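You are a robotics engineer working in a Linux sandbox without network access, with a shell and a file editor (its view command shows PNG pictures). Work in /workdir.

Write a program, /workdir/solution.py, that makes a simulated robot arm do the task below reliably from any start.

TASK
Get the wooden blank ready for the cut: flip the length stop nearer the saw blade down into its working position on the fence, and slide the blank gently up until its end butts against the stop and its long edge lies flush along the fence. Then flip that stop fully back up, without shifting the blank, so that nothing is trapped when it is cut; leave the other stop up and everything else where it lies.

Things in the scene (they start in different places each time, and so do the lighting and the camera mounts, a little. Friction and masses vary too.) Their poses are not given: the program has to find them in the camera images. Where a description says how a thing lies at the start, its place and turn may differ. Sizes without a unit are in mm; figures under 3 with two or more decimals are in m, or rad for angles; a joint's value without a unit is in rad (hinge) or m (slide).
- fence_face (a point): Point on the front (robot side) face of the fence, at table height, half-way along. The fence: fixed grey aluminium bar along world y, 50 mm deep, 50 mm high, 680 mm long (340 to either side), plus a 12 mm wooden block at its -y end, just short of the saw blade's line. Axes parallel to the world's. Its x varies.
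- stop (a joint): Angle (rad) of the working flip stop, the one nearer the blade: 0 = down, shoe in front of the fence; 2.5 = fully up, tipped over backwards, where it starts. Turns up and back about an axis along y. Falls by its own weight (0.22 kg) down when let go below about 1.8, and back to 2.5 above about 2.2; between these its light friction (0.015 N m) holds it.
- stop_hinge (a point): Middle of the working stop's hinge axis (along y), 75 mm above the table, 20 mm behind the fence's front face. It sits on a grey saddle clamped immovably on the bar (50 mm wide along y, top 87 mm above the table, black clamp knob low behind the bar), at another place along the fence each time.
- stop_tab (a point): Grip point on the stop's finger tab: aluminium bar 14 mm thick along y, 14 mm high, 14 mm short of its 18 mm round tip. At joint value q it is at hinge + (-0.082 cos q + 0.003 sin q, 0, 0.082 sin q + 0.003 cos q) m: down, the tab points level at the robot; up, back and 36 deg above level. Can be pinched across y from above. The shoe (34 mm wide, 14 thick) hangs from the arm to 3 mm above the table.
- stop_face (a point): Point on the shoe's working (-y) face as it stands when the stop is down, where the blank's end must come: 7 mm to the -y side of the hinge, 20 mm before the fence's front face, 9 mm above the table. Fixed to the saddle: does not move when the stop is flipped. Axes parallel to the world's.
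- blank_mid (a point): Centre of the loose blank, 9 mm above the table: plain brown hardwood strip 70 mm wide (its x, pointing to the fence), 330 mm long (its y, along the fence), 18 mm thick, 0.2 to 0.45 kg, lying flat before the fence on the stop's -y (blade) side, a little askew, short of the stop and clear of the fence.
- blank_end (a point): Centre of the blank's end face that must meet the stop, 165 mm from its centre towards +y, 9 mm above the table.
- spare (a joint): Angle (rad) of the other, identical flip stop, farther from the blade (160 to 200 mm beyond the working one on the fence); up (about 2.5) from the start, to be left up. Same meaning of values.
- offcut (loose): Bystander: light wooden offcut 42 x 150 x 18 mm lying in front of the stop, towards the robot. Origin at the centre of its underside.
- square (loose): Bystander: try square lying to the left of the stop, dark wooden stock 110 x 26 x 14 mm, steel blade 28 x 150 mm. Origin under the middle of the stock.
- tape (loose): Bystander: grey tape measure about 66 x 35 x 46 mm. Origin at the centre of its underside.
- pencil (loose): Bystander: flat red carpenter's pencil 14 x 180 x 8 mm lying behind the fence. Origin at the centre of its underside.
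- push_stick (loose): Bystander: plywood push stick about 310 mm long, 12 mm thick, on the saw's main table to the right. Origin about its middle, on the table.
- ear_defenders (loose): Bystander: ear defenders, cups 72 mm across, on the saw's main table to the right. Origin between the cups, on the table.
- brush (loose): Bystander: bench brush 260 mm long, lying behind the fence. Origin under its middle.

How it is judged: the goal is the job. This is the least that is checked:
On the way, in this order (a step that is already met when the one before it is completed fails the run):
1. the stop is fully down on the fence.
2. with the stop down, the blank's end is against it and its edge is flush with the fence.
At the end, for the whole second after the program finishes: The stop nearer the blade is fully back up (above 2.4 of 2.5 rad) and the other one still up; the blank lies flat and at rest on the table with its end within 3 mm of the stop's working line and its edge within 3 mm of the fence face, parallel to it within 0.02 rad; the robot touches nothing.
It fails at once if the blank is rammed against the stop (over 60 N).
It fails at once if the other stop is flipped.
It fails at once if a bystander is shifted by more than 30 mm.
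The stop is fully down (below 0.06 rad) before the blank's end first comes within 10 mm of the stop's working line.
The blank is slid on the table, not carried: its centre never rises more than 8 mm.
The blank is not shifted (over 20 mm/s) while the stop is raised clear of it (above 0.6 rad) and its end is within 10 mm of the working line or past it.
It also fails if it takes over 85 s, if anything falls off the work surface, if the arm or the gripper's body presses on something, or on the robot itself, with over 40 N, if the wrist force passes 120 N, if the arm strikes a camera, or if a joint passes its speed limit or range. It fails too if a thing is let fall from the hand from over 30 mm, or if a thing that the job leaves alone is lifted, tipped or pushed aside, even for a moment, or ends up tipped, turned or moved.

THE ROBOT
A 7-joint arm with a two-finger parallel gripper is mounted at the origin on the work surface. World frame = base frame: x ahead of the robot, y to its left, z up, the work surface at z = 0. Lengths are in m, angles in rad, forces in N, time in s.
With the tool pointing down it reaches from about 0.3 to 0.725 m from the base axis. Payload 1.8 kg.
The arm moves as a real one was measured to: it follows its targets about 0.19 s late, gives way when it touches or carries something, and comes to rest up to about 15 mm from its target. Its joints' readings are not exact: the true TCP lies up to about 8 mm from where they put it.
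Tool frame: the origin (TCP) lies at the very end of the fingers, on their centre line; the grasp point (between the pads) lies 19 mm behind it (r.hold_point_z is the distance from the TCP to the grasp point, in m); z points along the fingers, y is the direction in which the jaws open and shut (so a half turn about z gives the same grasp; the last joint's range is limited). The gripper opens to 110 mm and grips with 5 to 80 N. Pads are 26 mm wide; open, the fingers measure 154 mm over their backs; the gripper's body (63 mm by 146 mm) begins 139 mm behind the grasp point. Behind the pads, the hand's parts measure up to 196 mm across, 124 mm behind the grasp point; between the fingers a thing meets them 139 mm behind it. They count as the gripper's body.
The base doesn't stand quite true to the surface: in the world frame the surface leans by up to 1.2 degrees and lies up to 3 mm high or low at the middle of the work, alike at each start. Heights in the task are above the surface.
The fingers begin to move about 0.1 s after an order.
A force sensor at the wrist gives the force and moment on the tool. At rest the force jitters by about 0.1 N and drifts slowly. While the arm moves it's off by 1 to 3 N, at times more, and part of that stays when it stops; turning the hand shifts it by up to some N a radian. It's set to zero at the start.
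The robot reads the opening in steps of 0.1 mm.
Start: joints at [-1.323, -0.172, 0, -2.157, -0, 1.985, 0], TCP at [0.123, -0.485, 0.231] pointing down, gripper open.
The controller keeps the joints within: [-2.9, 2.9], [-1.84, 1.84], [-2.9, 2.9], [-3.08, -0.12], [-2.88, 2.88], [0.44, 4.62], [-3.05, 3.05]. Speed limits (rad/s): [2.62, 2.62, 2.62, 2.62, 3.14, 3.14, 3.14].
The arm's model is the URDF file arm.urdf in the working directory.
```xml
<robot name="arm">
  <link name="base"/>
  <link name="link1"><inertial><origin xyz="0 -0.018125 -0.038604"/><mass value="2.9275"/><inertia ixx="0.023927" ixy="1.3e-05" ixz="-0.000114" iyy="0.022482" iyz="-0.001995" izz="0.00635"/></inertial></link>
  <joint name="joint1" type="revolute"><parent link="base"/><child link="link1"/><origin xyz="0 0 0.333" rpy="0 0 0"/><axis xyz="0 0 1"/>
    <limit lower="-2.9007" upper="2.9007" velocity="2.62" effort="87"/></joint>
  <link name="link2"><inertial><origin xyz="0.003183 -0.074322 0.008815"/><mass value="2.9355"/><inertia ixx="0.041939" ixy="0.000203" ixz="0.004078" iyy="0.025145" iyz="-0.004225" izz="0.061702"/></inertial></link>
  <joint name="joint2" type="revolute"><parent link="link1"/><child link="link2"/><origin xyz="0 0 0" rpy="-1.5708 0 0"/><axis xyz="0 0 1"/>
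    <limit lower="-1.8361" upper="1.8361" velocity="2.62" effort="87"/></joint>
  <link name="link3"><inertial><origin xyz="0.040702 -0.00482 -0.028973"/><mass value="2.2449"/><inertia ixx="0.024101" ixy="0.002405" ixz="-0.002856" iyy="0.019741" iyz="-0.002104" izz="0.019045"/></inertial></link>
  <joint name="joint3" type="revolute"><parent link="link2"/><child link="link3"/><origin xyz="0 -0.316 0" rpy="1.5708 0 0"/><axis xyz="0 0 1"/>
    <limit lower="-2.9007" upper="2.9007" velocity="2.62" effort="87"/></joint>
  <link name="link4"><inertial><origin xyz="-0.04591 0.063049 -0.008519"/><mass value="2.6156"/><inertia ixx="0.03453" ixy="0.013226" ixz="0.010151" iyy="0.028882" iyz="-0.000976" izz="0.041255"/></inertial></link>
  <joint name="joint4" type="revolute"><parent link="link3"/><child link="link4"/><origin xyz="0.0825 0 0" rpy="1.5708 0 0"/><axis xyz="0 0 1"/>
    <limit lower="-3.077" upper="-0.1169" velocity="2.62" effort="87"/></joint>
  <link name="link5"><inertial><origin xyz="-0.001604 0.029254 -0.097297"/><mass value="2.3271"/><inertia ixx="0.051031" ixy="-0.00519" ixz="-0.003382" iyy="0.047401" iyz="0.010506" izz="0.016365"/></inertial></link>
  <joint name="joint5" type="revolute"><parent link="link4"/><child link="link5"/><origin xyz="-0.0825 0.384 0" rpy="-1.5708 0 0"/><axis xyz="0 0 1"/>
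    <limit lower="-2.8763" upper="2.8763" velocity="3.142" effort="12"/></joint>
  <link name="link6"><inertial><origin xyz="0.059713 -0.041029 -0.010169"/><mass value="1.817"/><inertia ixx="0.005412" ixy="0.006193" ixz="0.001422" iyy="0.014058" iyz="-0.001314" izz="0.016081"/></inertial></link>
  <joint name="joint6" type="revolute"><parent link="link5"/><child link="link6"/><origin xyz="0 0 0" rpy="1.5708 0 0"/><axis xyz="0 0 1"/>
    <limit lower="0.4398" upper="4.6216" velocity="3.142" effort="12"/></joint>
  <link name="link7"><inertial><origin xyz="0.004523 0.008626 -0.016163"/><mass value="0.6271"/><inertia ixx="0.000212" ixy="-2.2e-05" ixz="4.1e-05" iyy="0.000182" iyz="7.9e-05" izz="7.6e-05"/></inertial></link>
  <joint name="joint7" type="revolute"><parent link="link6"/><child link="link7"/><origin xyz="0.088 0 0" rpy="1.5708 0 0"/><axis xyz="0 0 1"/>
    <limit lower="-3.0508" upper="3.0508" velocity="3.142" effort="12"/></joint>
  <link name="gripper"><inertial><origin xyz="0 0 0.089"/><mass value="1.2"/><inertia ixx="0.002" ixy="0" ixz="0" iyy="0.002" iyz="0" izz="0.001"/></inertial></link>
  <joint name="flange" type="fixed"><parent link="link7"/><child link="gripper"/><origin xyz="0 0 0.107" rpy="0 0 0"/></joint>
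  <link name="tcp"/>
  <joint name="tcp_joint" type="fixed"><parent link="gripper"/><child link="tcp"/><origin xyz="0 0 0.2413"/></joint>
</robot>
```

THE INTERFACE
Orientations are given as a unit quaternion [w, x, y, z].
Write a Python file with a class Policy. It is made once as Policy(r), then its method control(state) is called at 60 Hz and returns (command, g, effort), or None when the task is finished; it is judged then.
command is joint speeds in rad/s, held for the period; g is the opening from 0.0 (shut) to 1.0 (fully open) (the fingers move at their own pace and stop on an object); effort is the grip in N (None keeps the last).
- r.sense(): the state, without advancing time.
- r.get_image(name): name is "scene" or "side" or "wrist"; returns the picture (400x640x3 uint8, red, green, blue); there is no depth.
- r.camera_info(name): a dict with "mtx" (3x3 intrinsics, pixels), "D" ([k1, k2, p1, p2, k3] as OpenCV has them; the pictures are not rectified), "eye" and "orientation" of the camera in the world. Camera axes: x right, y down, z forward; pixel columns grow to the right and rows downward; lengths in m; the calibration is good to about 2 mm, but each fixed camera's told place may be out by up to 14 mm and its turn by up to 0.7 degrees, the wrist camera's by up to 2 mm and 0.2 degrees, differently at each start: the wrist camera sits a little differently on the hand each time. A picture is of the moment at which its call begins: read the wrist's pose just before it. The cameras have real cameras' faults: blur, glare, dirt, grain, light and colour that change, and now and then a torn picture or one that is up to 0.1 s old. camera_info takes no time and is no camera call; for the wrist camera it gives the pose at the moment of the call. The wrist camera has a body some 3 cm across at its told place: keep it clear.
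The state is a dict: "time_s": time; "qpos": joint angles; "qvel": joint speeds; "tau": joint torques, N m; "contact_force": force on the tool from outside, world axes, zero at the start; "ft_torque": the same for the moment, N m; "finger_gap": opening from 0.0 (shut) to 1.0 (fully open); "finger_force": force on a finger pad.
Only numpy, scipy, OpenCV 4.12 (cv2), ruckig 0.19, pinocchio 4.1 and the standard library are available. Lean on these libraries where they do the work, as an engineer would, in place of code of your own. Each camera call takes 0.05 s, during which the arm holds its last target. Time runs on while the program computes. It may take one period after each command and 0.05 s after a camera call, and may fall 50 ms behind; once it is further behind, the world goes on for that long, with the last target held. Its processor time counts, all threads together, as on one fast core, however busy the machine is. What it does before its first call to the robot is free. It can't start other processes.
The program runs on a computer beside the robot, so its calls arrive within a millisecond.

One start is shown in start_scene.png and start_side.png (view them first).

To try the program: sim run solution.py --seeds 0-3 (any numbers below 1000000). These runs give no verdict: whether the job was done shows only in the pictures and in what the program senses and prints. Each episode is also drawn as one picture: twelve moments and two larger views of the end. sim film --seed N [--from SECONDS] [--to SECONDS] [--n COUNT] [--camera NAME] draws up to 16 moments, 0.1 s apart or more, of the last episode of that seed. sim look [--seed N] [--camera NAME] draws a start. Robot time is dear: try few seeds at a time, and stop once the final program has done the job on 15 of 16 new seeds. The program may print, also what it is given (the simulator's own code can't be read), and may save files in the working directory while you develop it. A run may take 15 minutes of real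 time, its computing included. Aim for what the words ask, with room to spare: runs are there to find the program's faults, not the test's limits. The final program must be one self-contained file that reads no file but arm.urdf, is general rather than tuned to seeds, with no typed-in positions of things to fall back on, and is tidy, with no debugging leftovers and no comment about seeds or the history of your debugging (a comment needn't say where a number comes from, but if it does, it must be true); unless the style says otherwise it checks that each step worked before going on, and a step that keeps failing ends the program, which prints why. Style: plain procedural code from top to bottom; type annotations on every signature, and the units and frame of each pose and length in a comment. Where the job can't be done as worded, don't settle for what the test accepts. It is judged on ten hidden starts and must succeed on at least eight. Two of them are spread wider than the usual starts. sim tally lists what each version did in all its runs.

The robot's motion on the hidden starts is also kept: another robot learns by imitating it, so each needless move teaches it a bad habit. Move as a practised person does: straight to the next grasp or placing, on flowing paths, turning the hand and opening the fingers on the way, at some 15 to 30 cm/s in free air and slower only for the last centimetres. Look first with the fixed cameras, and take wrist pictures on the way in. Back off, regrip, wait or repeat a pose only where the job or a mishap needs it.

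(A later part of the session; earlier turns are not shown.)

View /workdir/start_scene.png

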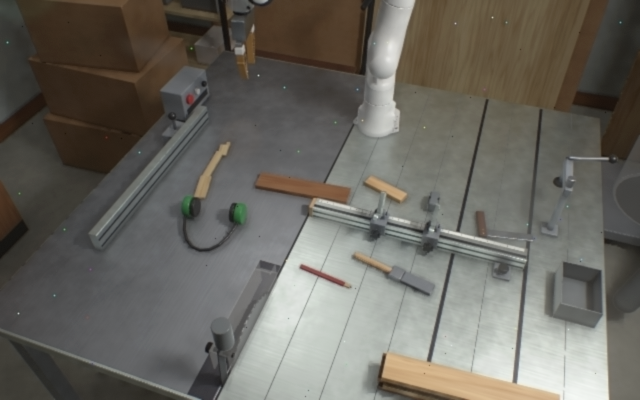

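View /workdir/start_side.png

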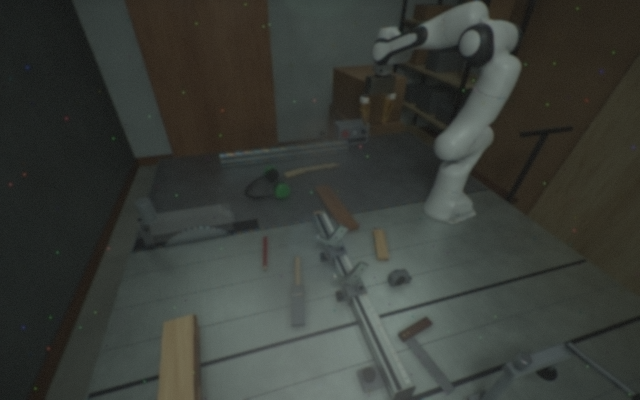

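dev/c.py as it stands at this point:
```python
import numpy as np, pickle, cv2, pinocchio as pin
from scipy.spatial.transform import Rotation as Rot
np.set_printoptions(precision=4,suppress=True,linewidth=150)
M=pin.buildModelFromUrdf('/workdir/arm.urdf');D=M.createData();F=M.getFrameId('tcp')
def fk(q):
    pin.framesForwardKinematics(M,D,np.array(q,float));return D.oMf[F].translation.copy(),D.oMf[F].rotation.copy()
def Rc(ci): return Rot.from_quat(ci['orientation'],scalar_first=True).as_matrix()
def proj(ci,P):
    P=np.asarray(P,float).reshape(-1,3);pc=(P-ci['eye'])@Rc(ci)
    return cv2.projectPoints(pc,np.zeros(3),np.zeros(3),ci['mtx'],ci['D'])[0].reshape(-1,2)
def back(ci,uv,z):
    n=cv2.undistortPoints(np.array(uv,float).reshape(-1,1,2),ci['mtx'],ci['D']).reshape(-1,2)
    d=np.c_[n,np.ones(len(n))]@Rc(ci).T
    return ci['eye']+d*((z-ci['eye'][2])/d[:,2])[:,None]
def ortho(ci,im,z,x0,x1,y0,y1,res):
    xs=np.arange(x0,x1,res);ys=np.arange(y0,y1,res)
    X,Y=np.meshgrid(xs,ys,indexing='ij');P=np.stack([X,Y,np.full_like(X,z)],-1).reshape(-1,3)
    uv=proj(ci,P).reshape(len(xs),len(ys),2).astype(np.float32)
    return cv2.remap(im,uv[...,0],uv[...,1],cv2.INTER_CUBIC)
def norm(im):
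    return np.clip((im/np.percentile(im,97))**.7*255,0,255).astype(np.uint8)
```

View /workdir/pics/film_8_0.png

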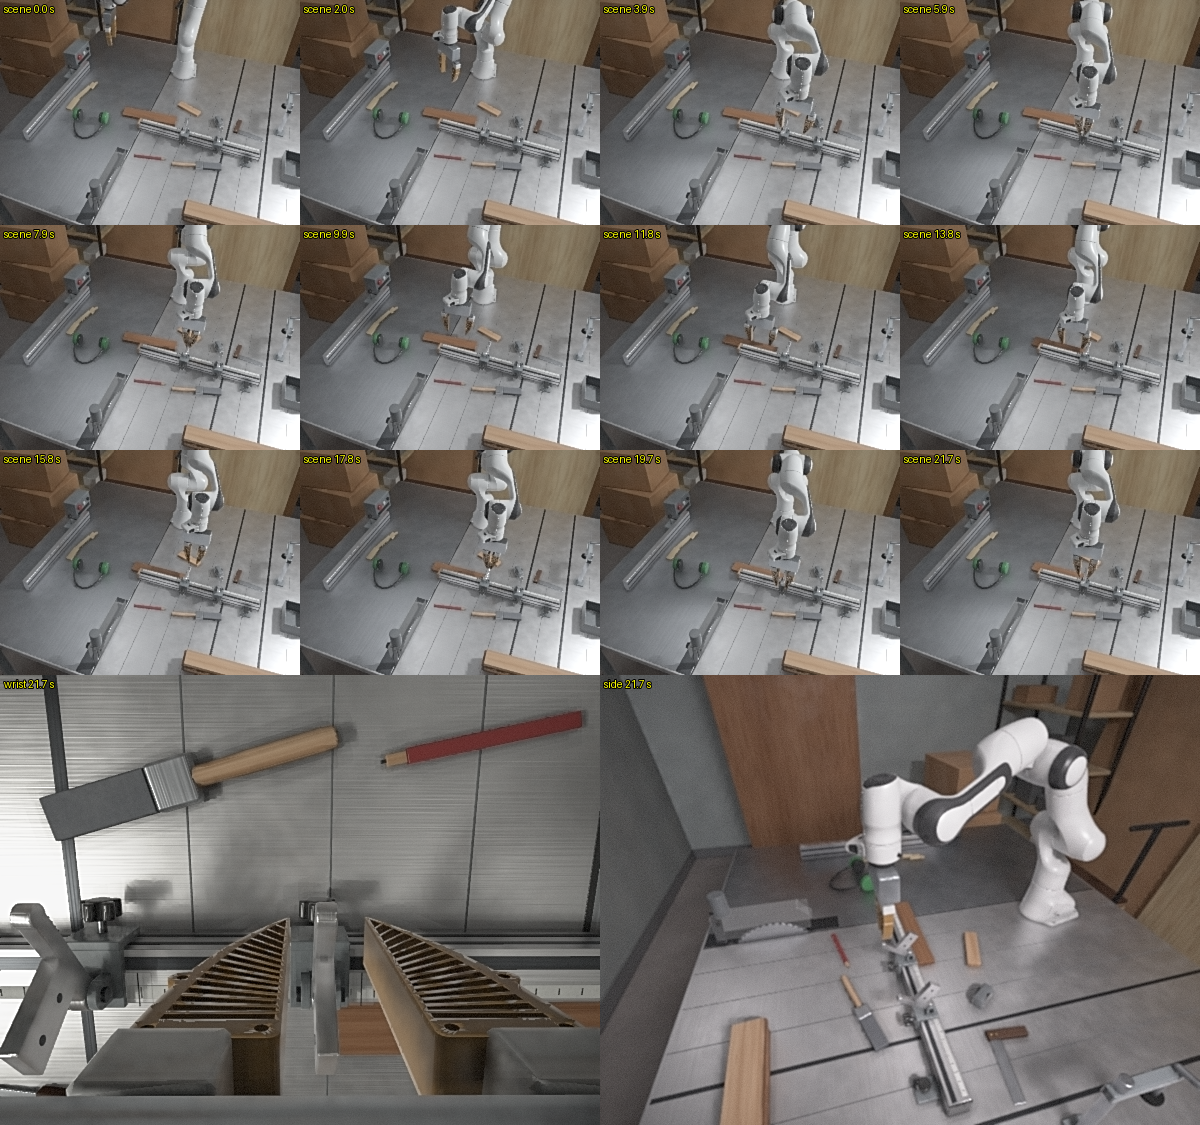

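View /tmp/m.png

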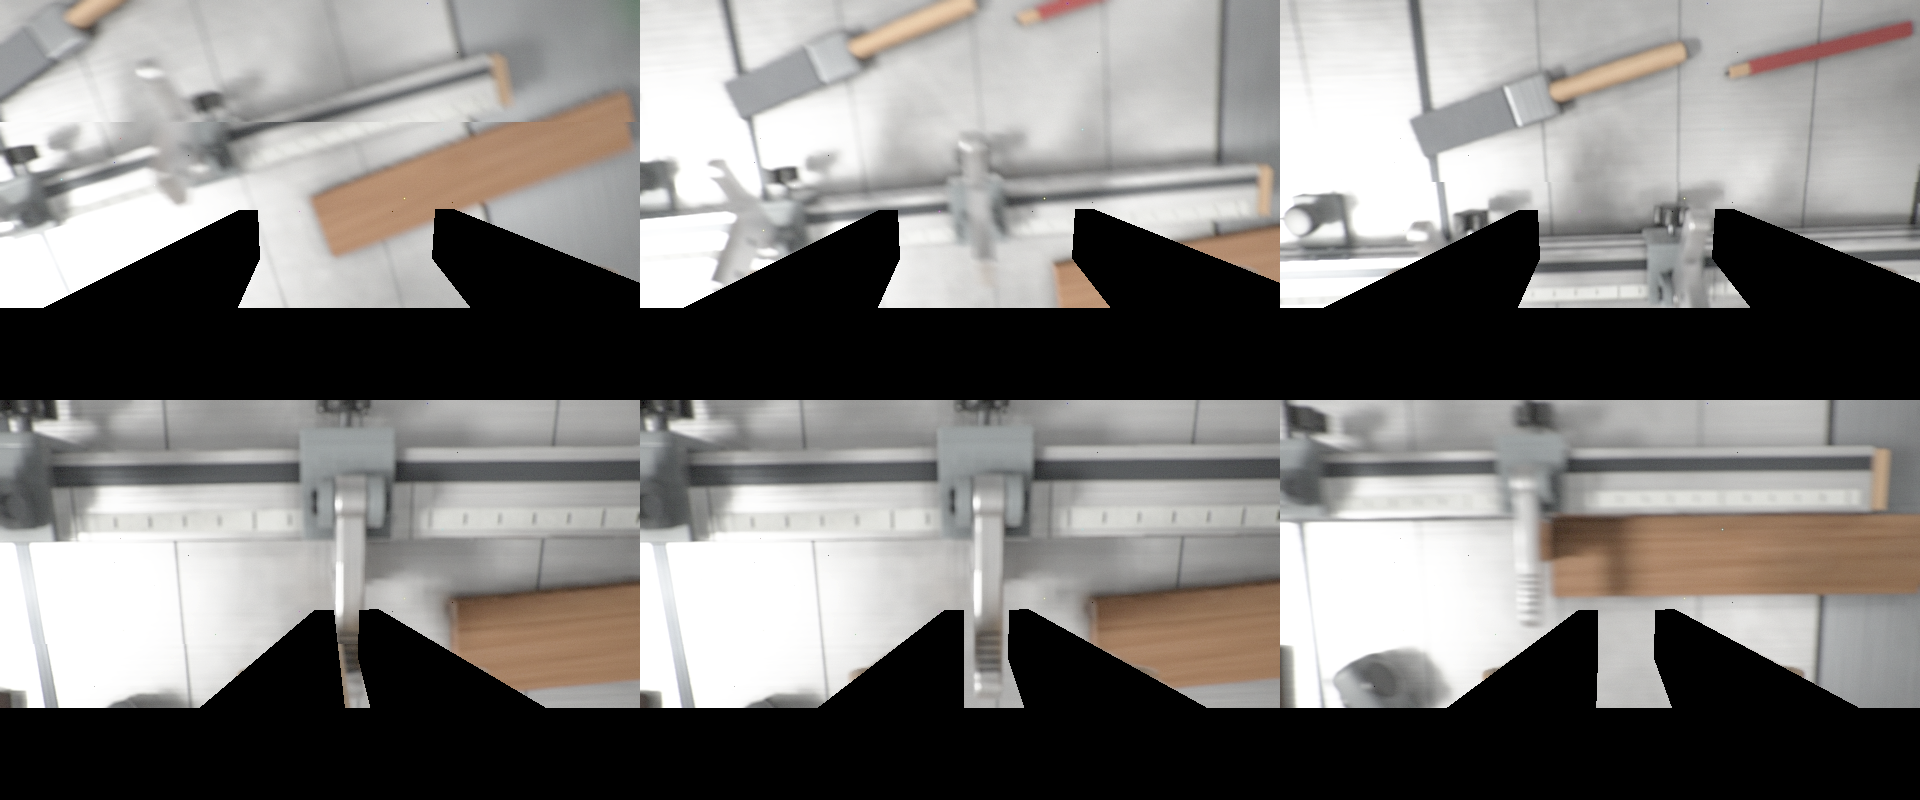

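```bash
cd /workdir/dev; cat > id.py <<'E'
import pickle
from c import *
from scipy.ndimage import gaussian_filter1d as gf
def load():
    out=[]
    log,im=pickle.load(open('../data/p1_16267.pkl','rb'))
    out.append((np.array([l[0]['time_s'] for l in log]),np.array([l[0]['qpos'] for l in log]),np.array([l[1] for l in log]),np.ones(len(log),bool)))
    log,im=pickle.load(open('../data/r_16267.pkl','rb'))
    t=np.array([l[1]['time_s'] for l in log]);q=np.array([l[1]['qpos'] for l in log]);qc=q[0]+np.cumsum([l[4][0] for l in log],0)/60
    free=(t<5.4)|((t>8.2)&(t<10.1))|((t>14.5)&(t<17))|(t>19.7)
    out.append((t,q,qc,free));return out
for dl in (0,.03,.06):
  X=[];Y=[];Q=[]
  for t,q,qc,free in load():
    tt=np.arange(t[0],t[-1],1/60);I=lambda a,tt=tt:np.stack([np.interp(tt,t,a[:,k]) for k in range(7)],1)
    qq=I(q);e=I(qc,tt-dl)-qq;v=gf(qq,1.5,axis=0,order=1)*60;a=gf(v,1.5,axis=0,order=1)*60;f=np.interp(tt,t,free)>.5
    X.append(np.stack([v,a,np.tanh(v/.02),np.ones_like(v)],-1)[f]);Y.append(e[f]);Q.append(qq[f])
  X=np.concatenate(X);Y=np.concatenate(Y);Q=np.concatenate(Q);Rr=Y*0
  print(dl)
  for j in range(7):
    w=np.linalg.lstsq(X[:,j],Y[:,j],rcond=None)[0];Rr[:,j]=Y[:,j]-X[:,j]@w;print(j,w,Rr[:,j].std())
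  E=np.array([fk(q+r)[0]-fk(q)[0] for q,r in zip(Q,Rr)]);print(E.std(0),np.abs(E).max(0))
E
python3 id.py
```

```text
0
0 [0.1957 0.0114 0.0099 0.0058] 0.007451176006851225
1 [ 0.2417  0.0315  0.0191 -0.0078] 0.01272863404822198
2 [ 0.1378  0.0246  0.0076 -0.0085] 0.008512660296242168
3 [ 0.2595  0.0227  0.0185 -0.0074] 0.014794050401210039
4 [ 0.1606  0.0167  0.0209 -0.0028] 0.010046281075145195
5 [ 0.1707  0.0188  0.0291 -0.005 ] 0.016030545455509908
6 [0.1712 0.0135 0.0218 0.0005] 0.008939375251098504
[0.0087 0.0062 0.0097] [0.033  0.0374 0.0339]
0.03
0 [0.167  0.008  0.0096 0.0058] 0.006629759336819318
1 [ 0.2188  0.0252  0.0185 -0.0082] 0.01088276967423373
2 [ 0.1174  0.0212  0.0072 -0.0085] 0.008028361858449712
3 [ 0.2342  0.016   0.018  -0.0076] 0.013534438342154002
4 [ 0.1307  0.0137  0.0213 -0.0029] 0.009660860040384068
5 [ 0.1501  0.0142  0.0286 -0.0051] 0.014683531248912063
6 [0.146  0.0093 0.0211 0.0007] 0.008458150491645272
[0.008  0.0056 0.0089] [0.0305 0.0337 0.0315]
0.06
0 [0.1379 0.0039 0.0093 0.0058] 0.006324877595952707
1 [ 0.1948  0.019   0.0178 -0.0085] 0.009822845411844253
2 [ 0.0957  0.0181  0.0069 -0.0085] 0.007680580697051636
3 [ 0.2075  0.0096  0.0176 -0.0077] 0.012902047382910458
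4 [ 0.1005  0.0109  0.0217 -0.0029] 0.0093456948563788
5 [ 0.127   0.0098  0.0281 -0.0051] 0.013798687599629945
6 [0.1197 0.0053 0.0205 0.0008] 0.008381193183809841
[0.0075 0.0053 0.0084] [0.0284 0.0297 0.0297]
```

```bash
cd /workdir/dev; python3 -c "
from c import *
import glob
for f in sorted(glob.glob('../data/p1*')):
    log,im=pickle.load(open(f,'rb'));o=[]
    for i in im:
        if i[0]!='wrist':continue
        g=cv2.blur(i[3].astype(np.float32).mean(2),(7,1))[:305]
        d=np.abs(np.diff(g,axis=0)).mean(1)
        r=d[2:-2]/np.maximum(d[1:-3],d[3:-1]);o.append('%.2f@%d'%(r.max(),r.argmax()))
    print(' '.join(o))
"
```

```text
1.34@212 1.41@95 1.42@206 1.54@277 1.34@247 1.16@298 1.34@182 1.30@185 1.27@209 1.42@142 1.43@151 1.39@202 1.17@293 1.34@293
1.27@7 1.44@298 1.37@259 1.20@126 1.28@118 1.22@199 1.22@234 1.16@174 1.34@208 1.36@105 1.35@203 1.21@88 1.28@162 1.26@150
1.28@299 1.28@299 1.21@176 1.27@127 2.14@232 4.01@118 1.22@299 1.29@299 1.41@299 2.32@95 1.59@127 1.39@131 1.27@155 1.34@299
1.16@227 1.16@149 1.24@274 1.96@223 1.14@42 1.21@291 4.44@126 1.14@296 1.30@296 1.24@296 1.42@137 1.20@268 3.53@81 1.34@296
```

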